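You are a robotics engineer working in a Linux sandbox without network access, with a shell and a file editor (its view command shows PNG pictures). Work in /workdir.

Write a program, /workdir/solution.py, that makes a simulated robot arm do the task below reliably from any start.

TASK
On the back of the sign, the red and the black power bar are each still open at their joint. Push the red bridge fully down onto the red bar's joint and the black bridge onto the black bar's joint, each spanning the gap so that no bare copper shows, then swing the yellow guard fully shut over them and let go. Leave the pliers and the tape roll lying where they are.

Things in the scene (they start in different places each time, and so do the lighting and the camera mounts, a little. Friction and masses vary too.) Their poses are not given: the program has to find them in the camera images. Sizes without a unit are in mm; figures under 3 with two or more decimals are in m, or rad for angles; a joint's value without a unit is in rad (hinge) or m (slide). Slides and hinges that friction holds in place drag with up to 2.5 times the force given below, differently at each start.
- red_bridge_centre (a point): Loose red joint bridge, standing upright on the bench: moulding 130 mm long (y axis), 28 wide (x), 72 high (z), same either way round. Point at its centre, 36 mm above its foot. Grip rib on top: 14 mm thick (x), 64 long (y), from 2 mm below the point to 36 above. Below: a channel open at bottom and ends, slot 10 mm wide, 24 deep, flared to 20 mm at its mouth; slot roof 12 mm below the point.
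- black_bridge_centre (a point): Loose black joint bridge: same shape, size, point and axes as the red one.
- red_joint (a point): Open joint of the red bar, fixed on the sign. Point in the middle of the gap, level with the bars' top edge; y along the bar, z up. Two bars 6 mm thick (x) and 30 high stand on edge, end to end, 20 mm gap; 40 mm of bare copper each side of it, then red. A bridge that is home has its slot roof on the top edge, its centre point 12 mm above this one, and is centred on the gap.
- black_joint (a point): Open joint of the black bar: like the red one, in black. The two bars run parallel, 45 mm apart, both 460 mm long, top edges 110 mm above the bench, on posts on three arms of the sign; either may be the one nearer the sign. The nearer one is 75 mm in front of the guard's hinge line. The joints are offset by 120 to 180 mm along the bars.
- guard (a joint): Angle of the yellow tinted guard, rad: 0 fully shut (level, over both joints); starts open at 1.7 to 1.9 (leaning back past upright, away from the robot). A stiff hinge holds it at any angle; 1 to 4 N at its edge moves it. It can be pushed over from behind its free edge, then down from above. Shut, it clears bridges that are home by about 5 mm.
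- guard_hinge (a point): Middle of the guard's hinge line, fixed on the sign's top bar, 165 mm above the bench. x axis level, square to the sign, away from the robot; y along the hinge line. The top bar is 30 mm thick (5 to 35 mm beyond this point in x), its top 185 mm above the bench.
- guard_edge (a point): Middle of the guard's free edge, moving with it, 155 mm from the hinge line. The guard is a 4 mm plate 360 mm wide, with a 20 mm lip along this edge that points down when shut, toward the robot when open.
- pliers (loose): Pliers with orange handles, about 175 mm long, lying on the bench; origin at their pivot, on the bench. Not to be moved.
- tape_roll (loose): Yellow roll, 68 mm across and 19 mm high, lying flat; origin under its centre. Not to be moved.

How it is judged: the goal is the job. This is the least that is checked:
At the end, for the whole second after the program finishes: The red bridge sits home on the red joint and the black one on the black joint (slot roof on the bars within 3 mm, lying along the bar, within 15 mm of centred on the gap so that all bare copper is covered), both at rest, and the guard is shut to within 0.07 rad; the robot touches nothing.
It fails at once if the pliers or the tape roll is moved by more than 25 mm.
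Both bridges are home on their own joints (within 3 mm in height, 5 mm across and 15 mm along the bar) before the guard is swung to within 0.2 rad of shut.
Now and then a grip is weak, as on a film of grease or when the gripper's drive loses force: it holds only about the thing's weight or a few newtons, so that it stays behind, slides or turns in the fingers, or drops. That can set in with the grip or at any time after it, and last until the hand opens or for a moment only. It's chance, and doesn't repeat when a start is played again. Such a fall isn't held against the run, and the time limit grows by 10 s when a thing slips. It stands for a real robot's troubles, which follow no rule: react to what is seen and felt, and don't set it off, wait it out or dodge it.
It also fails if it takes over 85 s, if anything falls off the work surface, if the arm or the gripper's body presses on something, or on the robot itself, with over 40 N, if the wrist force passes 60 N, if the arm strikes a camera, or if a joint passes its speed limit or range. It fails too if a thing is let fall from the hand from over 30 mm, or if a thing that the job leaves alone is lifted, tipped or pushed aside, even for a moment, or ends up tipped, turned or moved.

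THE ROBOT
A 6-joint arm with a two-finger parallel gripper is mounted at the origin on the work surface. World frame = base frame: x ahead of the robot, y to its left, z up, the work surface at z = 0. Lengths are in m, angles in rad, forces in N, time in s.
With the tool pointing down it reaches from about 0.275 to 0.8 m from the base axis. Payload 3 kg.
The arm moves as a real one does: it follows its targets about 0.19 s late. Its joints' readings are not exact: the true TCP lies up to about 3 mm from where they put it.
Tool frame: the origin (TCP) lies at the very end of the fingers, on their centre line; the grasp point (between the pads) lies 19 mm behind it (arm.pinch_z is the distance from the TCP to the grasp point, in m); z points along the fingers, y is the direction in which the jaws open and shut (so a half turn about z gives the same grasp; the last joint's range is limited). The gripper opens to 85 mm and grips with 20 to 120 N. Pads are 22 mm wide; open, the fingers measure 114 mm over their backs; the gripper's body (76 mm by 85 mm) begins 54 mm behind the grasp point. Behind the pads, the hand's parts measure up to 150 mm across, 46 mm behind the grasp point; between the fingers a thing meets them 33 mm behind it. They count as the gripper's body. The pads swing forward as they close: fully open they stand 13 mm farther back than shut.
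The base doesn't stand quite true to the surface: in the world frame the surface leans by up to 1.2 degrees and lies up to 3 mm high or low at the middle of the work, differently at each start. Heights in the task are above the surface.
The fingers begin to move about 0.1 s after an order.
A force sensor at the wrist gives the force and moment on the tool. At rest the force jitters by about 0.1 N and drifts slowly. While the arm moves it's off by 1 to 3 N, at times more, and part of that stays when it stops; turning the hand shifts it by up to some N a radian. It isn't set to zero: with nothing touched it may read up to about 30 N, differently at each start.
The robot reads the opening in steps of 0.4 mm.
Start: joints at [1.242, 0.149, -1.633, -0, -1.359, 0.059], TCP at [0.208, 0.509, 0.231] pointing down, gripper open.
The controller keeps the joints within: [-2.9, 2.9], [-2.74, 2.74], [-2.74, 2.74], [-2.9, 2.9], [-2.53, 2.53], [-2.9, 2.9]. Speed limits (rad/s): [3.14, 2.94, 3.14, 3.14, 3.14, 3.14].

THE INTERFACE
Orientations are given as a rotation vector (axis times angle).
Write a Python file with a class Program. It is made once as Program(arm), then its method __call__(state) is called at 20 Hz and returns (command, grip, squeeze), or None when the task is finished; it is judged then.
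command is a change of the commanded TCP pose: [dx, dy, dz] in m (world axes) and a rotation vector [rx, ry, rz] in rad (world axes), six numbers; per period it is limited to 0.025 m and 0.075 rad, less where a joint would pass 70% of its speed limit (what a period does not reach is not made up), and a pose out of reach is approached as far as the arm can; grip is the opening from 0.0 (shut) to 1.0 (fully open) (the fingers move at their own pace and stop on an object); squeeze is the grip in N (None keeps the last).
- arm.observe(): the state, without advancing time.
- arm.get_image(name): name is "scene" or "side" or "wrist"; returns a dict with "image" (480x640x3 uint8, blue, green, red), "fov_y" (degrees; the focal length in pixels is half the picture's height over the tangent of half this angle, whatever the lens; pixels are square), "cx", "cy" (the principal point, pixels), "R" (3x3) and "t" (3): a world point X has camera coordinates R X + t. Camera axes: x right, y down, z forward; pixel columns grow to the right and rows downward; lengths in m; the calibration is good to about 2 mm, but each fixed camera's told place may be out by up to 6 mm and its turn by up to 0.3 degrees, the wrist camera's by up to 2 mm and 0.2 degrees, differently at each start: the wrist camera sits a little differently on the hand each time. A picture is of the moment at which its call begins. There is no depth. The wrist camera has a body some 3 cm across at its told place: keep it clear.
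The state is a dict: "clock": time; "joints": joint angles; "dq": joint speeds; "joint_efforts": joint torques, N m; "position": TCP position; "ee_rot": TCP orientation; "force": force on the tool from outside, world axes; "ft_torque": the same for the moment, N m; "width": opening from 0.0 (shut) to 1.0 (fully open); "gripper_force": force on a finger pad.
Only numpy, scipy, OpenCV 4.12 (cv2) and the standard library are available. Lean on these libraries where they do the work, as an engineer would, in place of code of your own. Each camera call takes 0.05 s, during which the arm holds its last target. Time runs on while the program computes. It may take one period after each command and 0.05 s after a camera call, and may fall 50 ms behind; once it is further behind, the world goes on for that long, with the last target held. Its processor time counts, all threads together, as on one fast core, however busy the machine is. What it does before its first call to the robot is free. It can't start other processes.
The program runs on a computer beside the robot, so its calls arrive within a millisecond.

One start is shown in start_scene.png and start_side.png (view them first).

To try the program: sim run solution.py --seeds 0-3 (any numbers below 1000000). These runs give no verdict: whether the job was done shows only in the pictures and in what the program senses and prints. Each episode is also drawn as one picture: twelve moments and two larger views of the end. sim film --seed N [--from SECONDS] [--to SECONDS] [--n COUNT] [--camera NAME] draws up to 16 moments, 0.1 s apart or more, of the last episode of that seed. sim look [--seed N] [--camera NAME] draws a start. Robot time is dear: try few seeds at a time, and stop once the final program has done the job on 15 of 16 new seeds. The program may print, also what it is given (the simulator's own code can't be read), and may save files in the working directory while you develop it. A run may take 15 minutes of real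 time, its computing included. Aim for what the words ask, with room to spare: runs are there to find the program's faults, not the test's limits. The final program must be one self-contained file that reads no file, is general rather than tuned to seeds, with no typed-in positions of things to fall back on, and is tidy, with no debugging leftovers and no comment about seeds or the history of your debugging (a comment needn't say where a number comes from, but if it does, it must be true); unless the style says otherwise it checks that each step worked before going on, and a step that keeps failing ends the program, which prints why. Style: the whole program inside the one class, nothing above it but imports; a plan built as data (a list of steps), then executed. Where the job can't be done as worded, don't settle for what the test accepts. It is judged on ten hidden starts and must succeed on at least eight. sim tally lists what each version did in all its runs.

View /workdir/start_scene.png

View /workdir/start_side.png

```bash
cd /workdir; ls -la; sim --help; sim run --help; sim look --help; sim film --help; nproc; python3 -V
```

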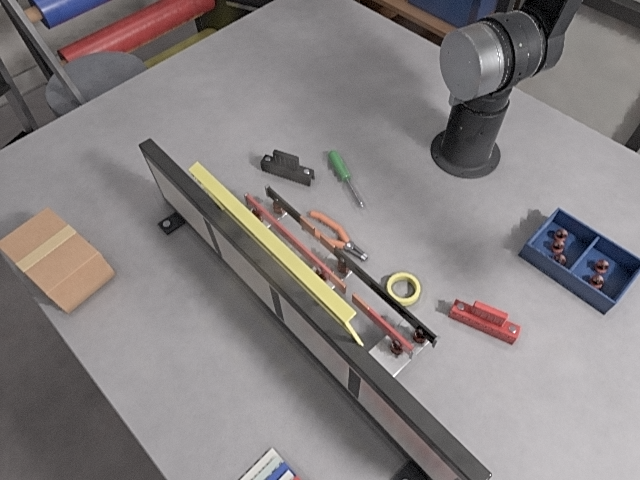

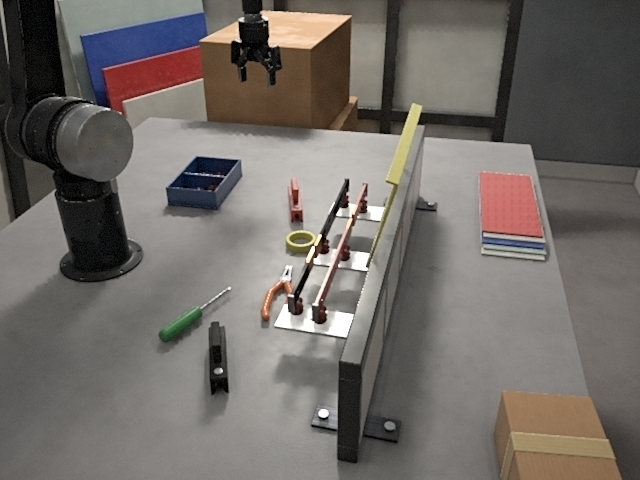

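```text
total 832
drwxr-xr-x  3 agent agent   4096 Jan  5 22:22 .
drwxr-xr-x 23 root  root    4096 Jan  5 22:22 ..
drwxr-xr-x  2 agent agent   4096 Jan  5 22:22 pics
-rw-r--r--  1 agent agent 437575 Jan  1  1970 start_scene.png
-rw-r--r--  1 agent agent 400223 Jan  1  1970 start_side.png
usage: sim [-h] {run,look,film,tally} ...

positional arguments:
  {run,look,film,tally}

options:
  -h, --help            show this help message and exit
usage: sim run [-h] [--seeds SEEDS] [--film] program

positional arguments:
  program

options:
  -h, --help     show this help message and exit
  --seeds SEEDS
  --film
usage: sim look [-h] [--seed SEED] [--camera CAMERA]

options:
  -h, --help       show this help message and exit
  --seed SEED
  --camera CAMERA
usage: sim film [-h] [--seed SEED] [--from START] [--to STOP] [--n N]
                [--camera CAMERA]

options:
  -h, --help       show this help message and exit
  --seed SEED
  --from START
  --to STOP
  --n N
  --camera CAMERA
4
Python 3.13.15
```

```bash
cd /workdir; for s in 1 2 3 4 5 6; do for c in scene side wrist; do sim look --seed $s --camera $c; done; done; ls pics; python3 -c "import cv2,scipy,numpy;print(cv2.__version__,scipy.__version__,numpy.__version__)"; python3 -c "import matplotlib"
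```

```text
picture: /workdir/pics/look_1.png
picture: /workdir/pics/look_2.png
picture: /workdir/pics/look_3.png
picture: /workdir/pics/look_4.png
picture: /workdir/pics/look_5.png
picture: /workdir/pics/look_6.png
picture: /workdir/pics/look_7.png
picture: /workdir/pics/look_8.png
picture: /workdir/pics/look_9.png
picture: /workdir/pics/look_10.png
picture: /workdir/pics/look_11.png
picture: /workdir/pics/look_12.png
picture: /workdir/pics/look_13.png
picture: /workdir/pics/look_14.png
picture: /workdir/pics/look_15.png
picture: /workdir/pics/look_16.png
picture: /workdir/pics/look_17.png
picture: /workdir/pics/look_18.png
look_1.png
look_10.png
look_11.png
look_12.png
look_13.png
look_14.png
look_15.png
look_16.png
look_17.png
look_18.png
look_2.png
look_3.png
look_4.png
look_5.png
look_6.png
look_7.png
look_8.png
look_9.png
4.12.0 1.16.1 2.3.5
Traceback (most recent call last):
  File "<string>", line 1, in <module>
    import matplotlib
ModuleNotFoundError: No module named 'matplotlib'
```

```bash
cd /workdir; python3 -c "
import cv2,numpy as np
im=[cv2.imread(f'pics/look_{i}.png') for i in range(1,19)]
print(im[0].shape)
cv2.imwrite('a.png',np.vstack([np.hstack(im[i:i+3]) for i in (0,3,6)]))
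cv2.imwrite('b.png',np.vstack([np.hstack(im[i:i+3]) for i in (9,12,15)]))"
```

View /workdir/a.png

View /workdir/b.png

```text
(480, 640, 3)
```

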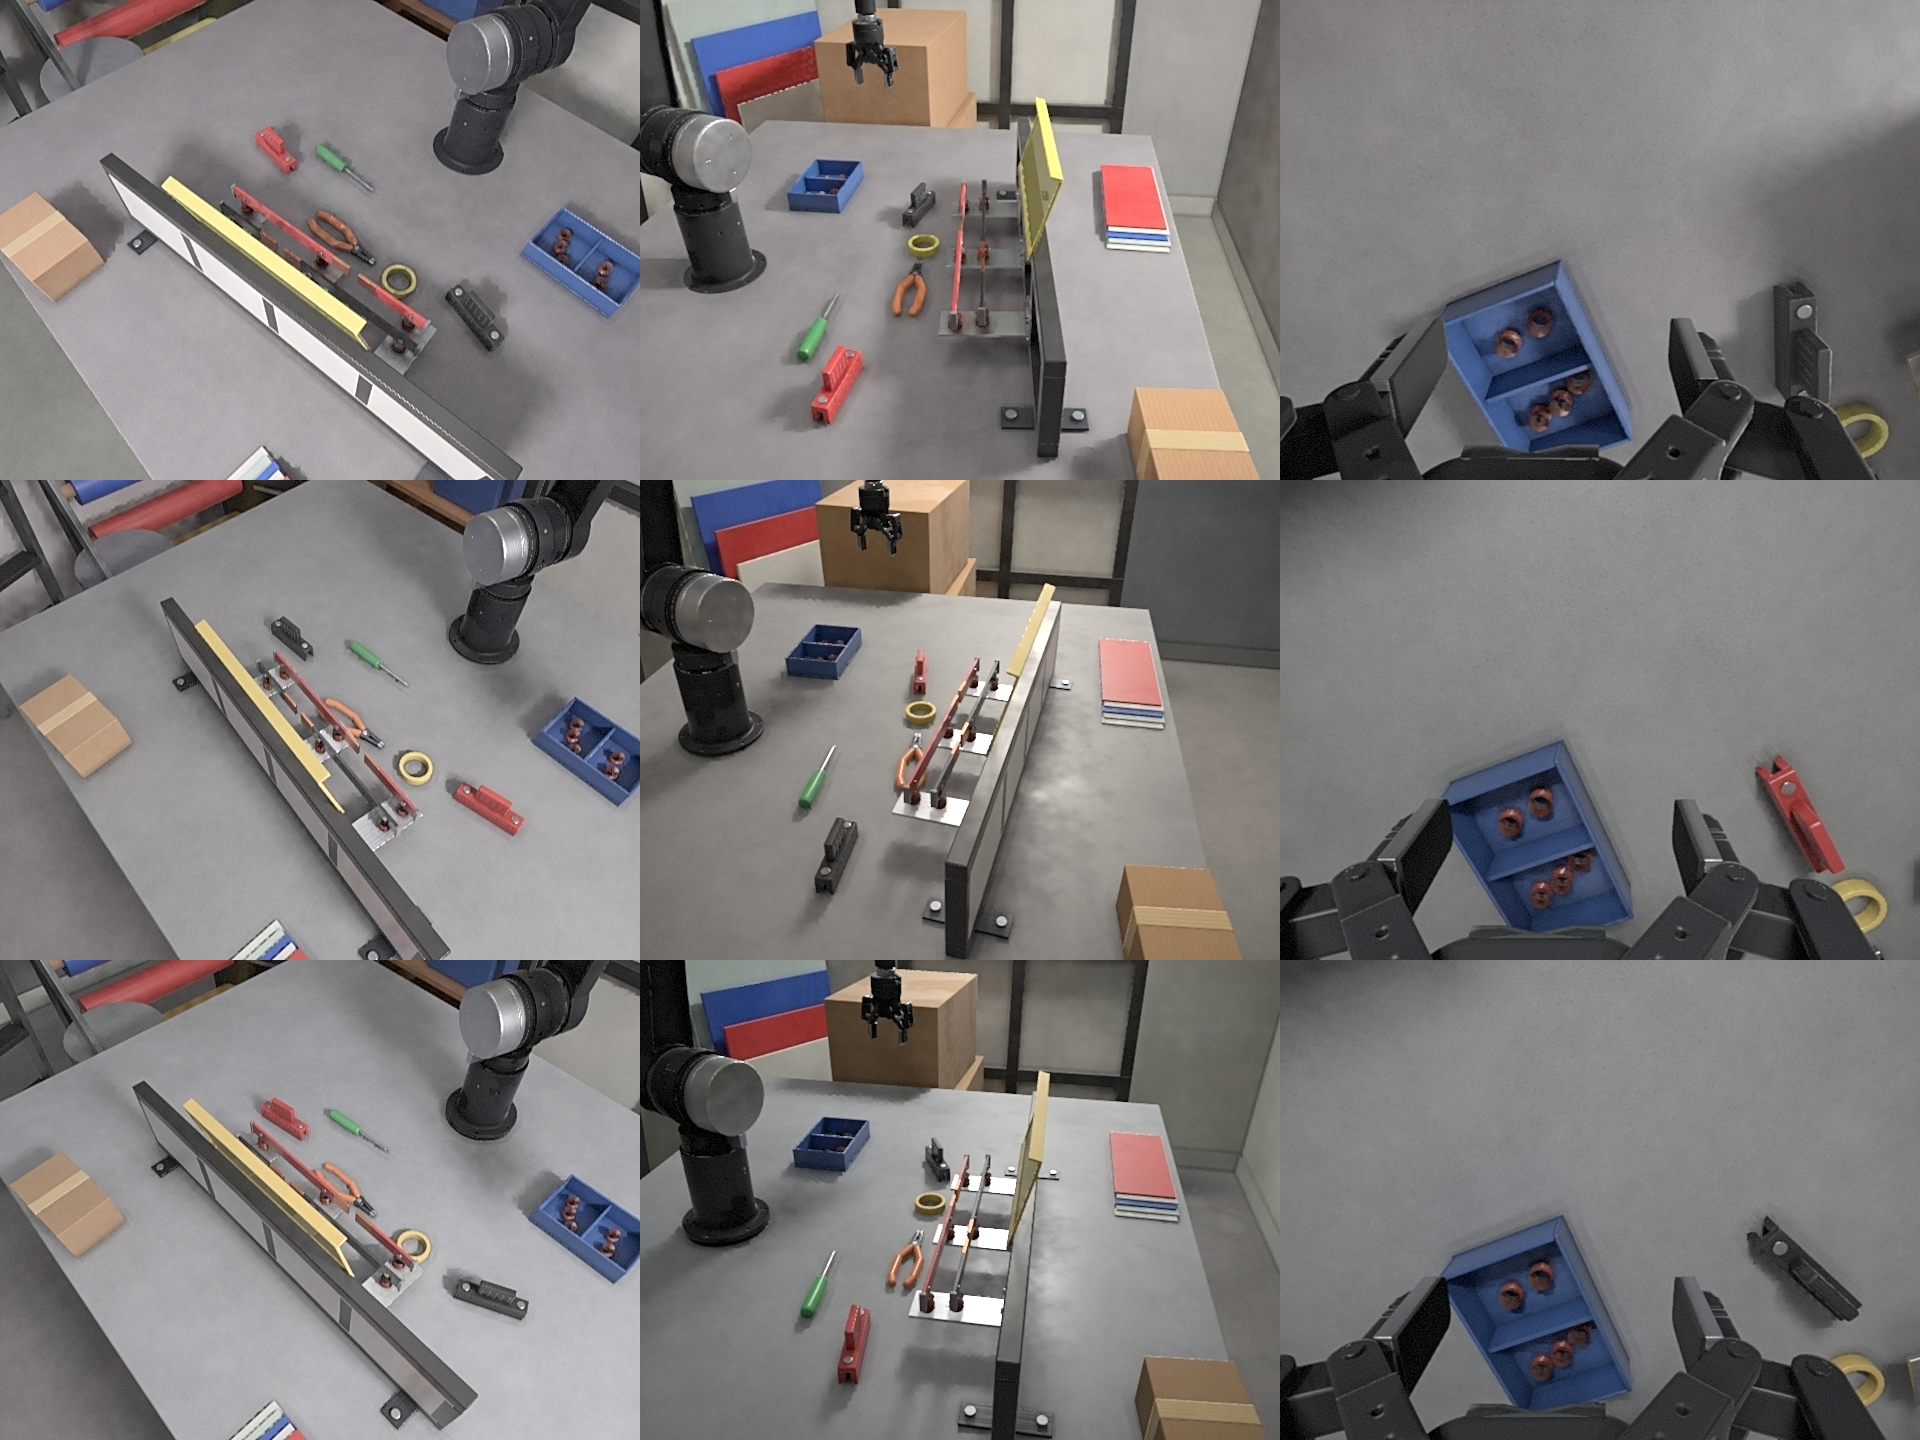

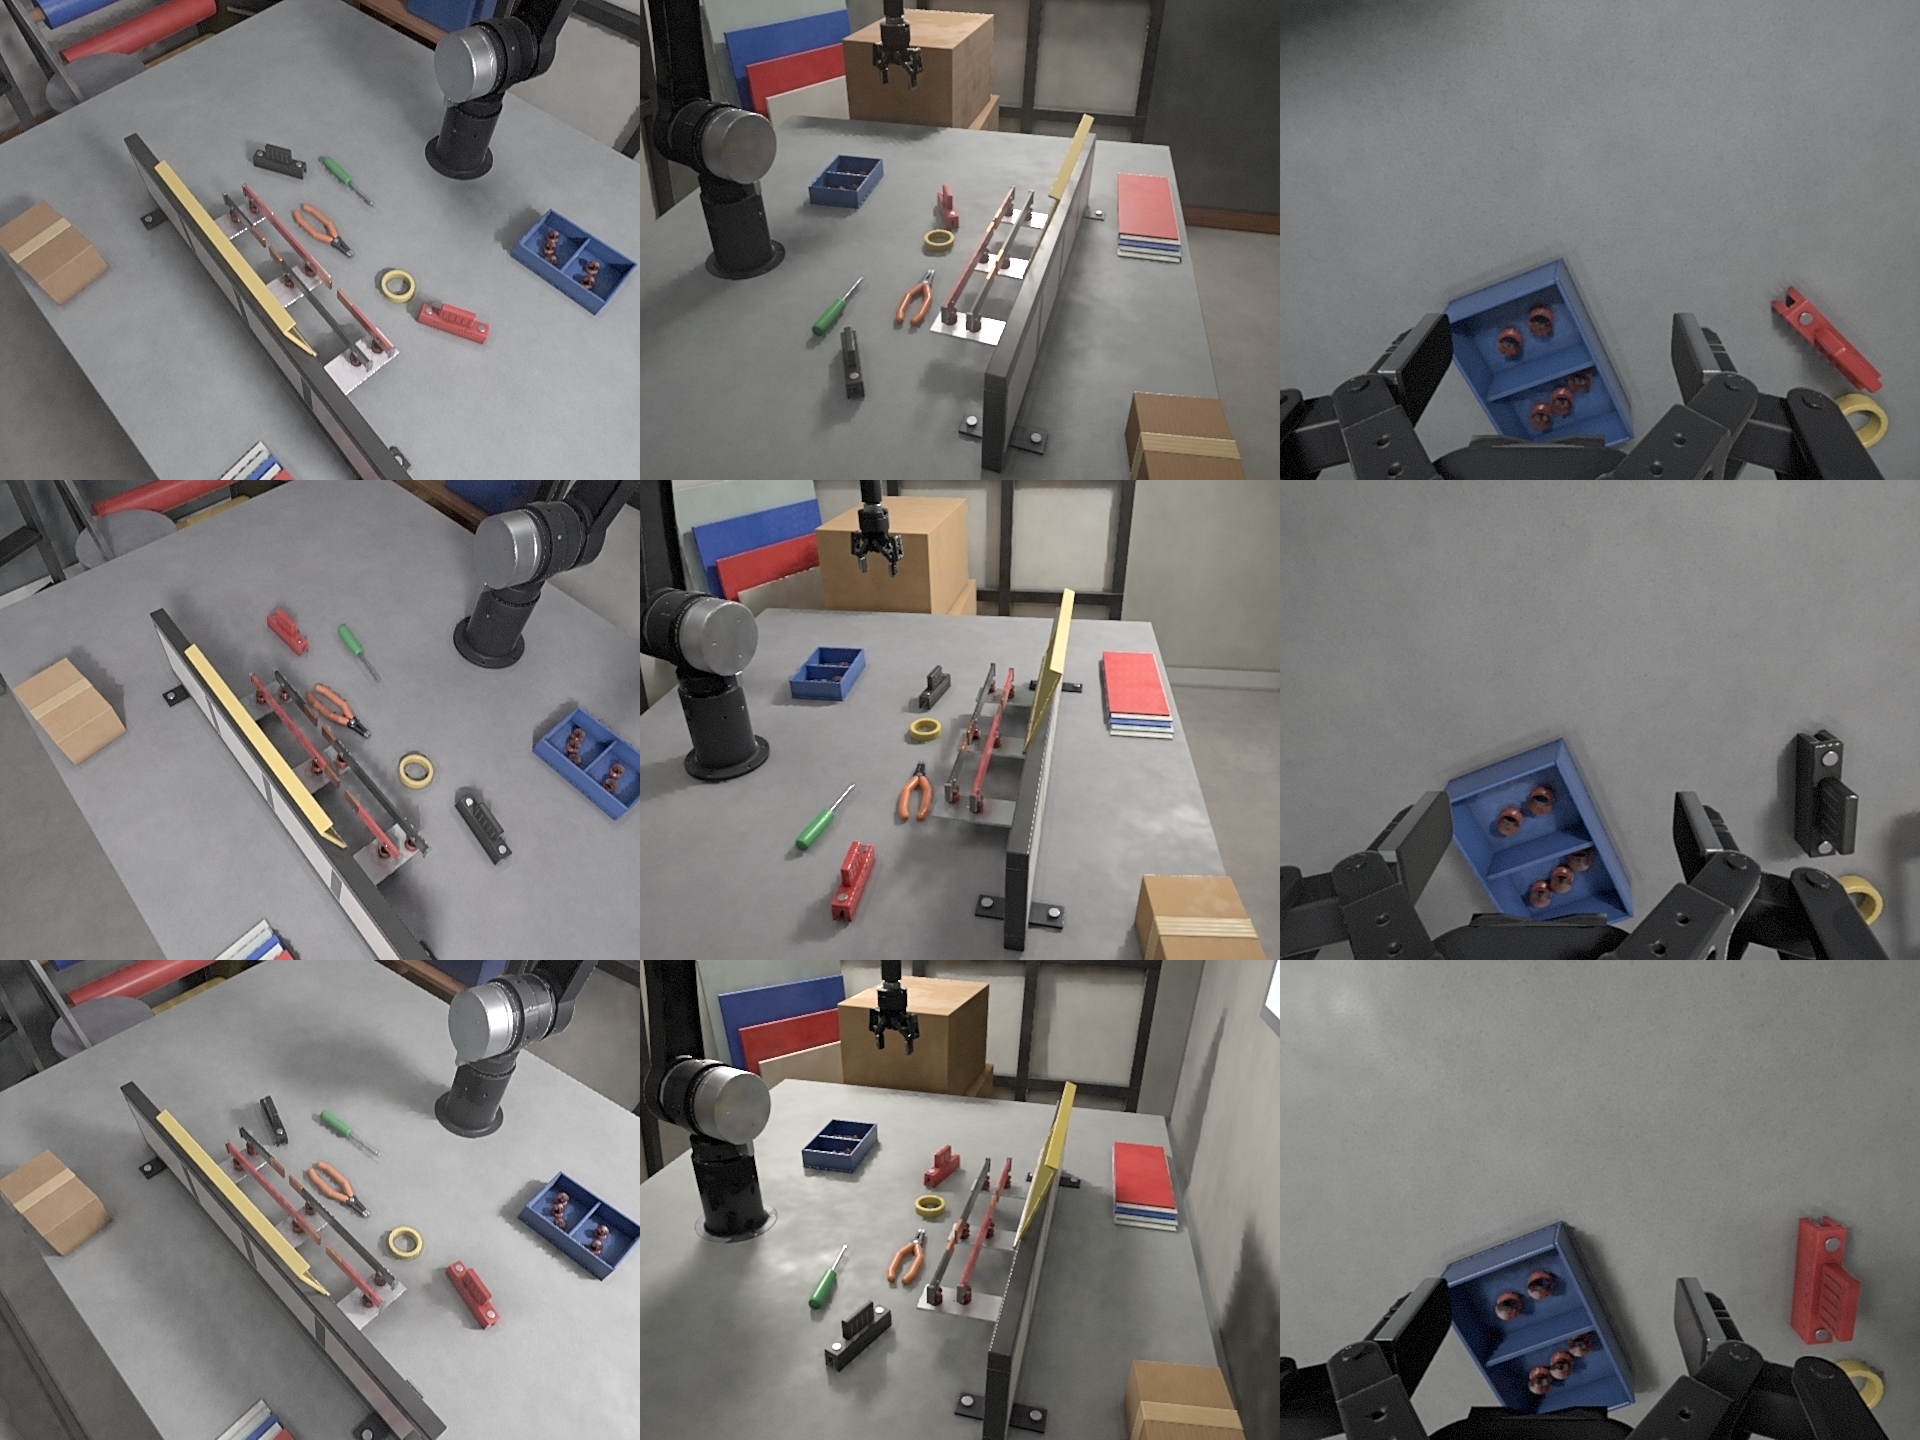

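```bash
cd /workdir; mkdir -p d; cat > probe0.py <<'E'
import numpy as np, pickle, time
from scipy.spatial.transform import Rotation as Ro
np.set_printoptions(precision=4,suppress=True)
class Program:
    def __init__(s,arm):
        s.arm=arm
        st=arm.observe(); print(st, arm.pinch_z, [a for a in dir(arm) if not a.startswith('_')])
        D={}
        for n in ('scene','side','wrist'):
            c=arm.get_image(n); D[n]=c
            R=np.array(c['R']);t=np.array(c['t'])
            print(n,c['fov_y'],c['cx'],c['cy'],-R.T@t,R, list(c))
        Rt=Ro.from_rotvec(st['ee_rot']).as_matrix()
        print(Rt, Rt.T@(-R.T@t-st['position']), Rt.T@R.T)
        pickle.dump(D,open('d/start_%d.pkl'%(int(D['scene']['image'].sum())%100000),'wb'))
    def __call__(s,st): return None
E
sim run probe0.py --seeds 0-1; ls d pics
```

```text
seed 0: ran (1.45 s)
  peaks (forces smoothed over 0.04 s; joint_speed as a share of its limit): {'wrist_N': 0.02, 'joint_speed': 0.0}
  printed:
    {'clock': 0.0, 'joints': array([ 1.2419,  0.1496, -1.6335,  0.0001, -1.3595,  0.0589]), 'dq': array([ 0.0006, -0.0002, -0.001 , -0.0005, -0.0009, -0.0003]), 'joint_efforts': array([ -0.0614, -25.7324,  25.2454,  -0.7065,  -0.0296,   0.0015]), 'position': array([0.2079, 0.509 , 0.2308]), 'ee_rot': array([ 2.6074,  1.7515, -0.0013]), 'force': array([  6.2095,  12.0465, -20.185 ]), 'ft_torque': array([ 0.2942, -0.3653, -0.127 ]), 'gripper_force': 0.0, 'width': 1.0006557377049181} 0.0187 ['PlanningError', 'get_image', 'observe', 'pinch_z']
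    scene 52.80966733869559 326.48065263155956 244.05935697180166 [0.8221 0.3718 0.9023] [[-0.7555  0.6549  0.0153]
     [ 0.5482  0.6449 -0.5325]
     [-0.3586 -0.3939 -0.8463]] ['image', 'fov_y', 'cx', 'cy', 'R', 't']
    side 43.25175942798768 318.0209555627858 234.92144674219318 [ 0.6726 -0.9791  0.6919] [[ 0.9842  0.1769  0.01  ]
     [ 0.0972 -0.4919 -0.8652]
     [-0.1481  0.8525 -0.5013]] ['image', 'fov_y', 'cx', 'cy', 'R', 't']
    wrist 63.4342786511757 316.3589542125049 239.50714570218838 [0.2518 0.5799 0.3726] [[ 0.9256 -0.3785  0.0008]
     [-0.3585 -0.8759  0.3231]
     [-0.1216 -0.2993 -0.9464]] ['image', 'fov_y', 'cx', 'cy', 'R', 't']
    [[ 0.3781  0.9257 -0.0004]
     [ 0.9257 -0.3781 -0.0009]
     [-0.001  -0.     -1.    ]] [ 0.0821  0.0139 -0.1419] [[-0.0004 -0.9467 -0.3221]
     [ 1.     -0.0007  0.0007]
     [-0.0008 -0.3221  0.9467]]
seed 1: ran (1.45 s)
  peaks (forces smoothed over 0.04 s; joint_speed as a share of its limit): {'wrist_N': 0.03, 'joint_speed': 0.0}
  printed:
    {'clock': 0.0, 'joints': array([ 1.2419,  0.1496, -1.6335,  0.0001, -1.3595,  0.0589]), 'dq': array([-0.    ,  0.0004, -0.0007, -0.    ,  0.0018,  0.0012]), 'joint_efforts': array([ -0.4272, -25.2816,  20.1841,  -0.7331,   0.0118,   0.0035]), 'position': array([0.2079, 0.5089, 0.2307]), 'ee_rot': array([ 2.6074,  1.7514, -0.0014]), 'force': array([  1.8248, -11.4046,  -5.2028]), 'ft_torque': array([-0.1215,  0.048 , -0.1405]), 'gripper_force': 0.0, 'width': 1.0006557377049181} 0.0187 ['PlanningError', 'get_image', 'observe', 'pinch_z']
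    scene 52.80966733869559 326.48065263155956 244.05935697180166 [0.8387 0.3614 0.8511] [[-0.7233  0.6903  0.0162]
     [ 0.5709  0.6111 -0.5482]
     [-0.3884 -0.3873 -0.8362]] ['image', 'fov_y', 'cx', 'cy', 'R', 't']
    side 43.25175942798768 318.0209555627858 234.92144674219318 [ 0.6838 -0.9563  0.7125] [[ 0.9865  0.1587 -0.041 ]
     [ 0.0483 -0.5205 -0.8525]
     [-0.1566  0.839  -0.5211]] ['image', 'fov_y', 'cx', 'cy', 'R', 't']
    wrist 63.4342786511757 316.3589542125049 239.50714570218838 [0.2518 0.5799 0.3726] [[ 0.9256 -0.3785  0.0008]
     [-0.3585 -0.8759  0.3231]
     [-0.1216 -0.2993 -0.9464]] ['image', 'fov_y', 'cx', 'cy', 'R', 't']
    [[ 0.3782  0.9257 -0.0004]
     [ 0.9257 -0.3782 -0.001 ]
     [-0.0011 -0.     -1.    ]] [ 0.0822  0.0139 -0.142 ] [[-0.0004 -0.9467 -0.322 ]
     [ 1.     -0.0006  0.0006]
     [-0.0008 -0.322   0.9467]]
2 run
d:
start_77226.pkl
start_89786.pkl

pics:
look_1.png
look_10.png
look_11.png
look_12.png
look_13.png
look_14.png
look_15.png
look_16.png
look_17.png
look_18.png
look_2.png
look_3.png
look_4.png
look_5.png
look_6.png
look_7.png
look_8.png
look_9.png
```

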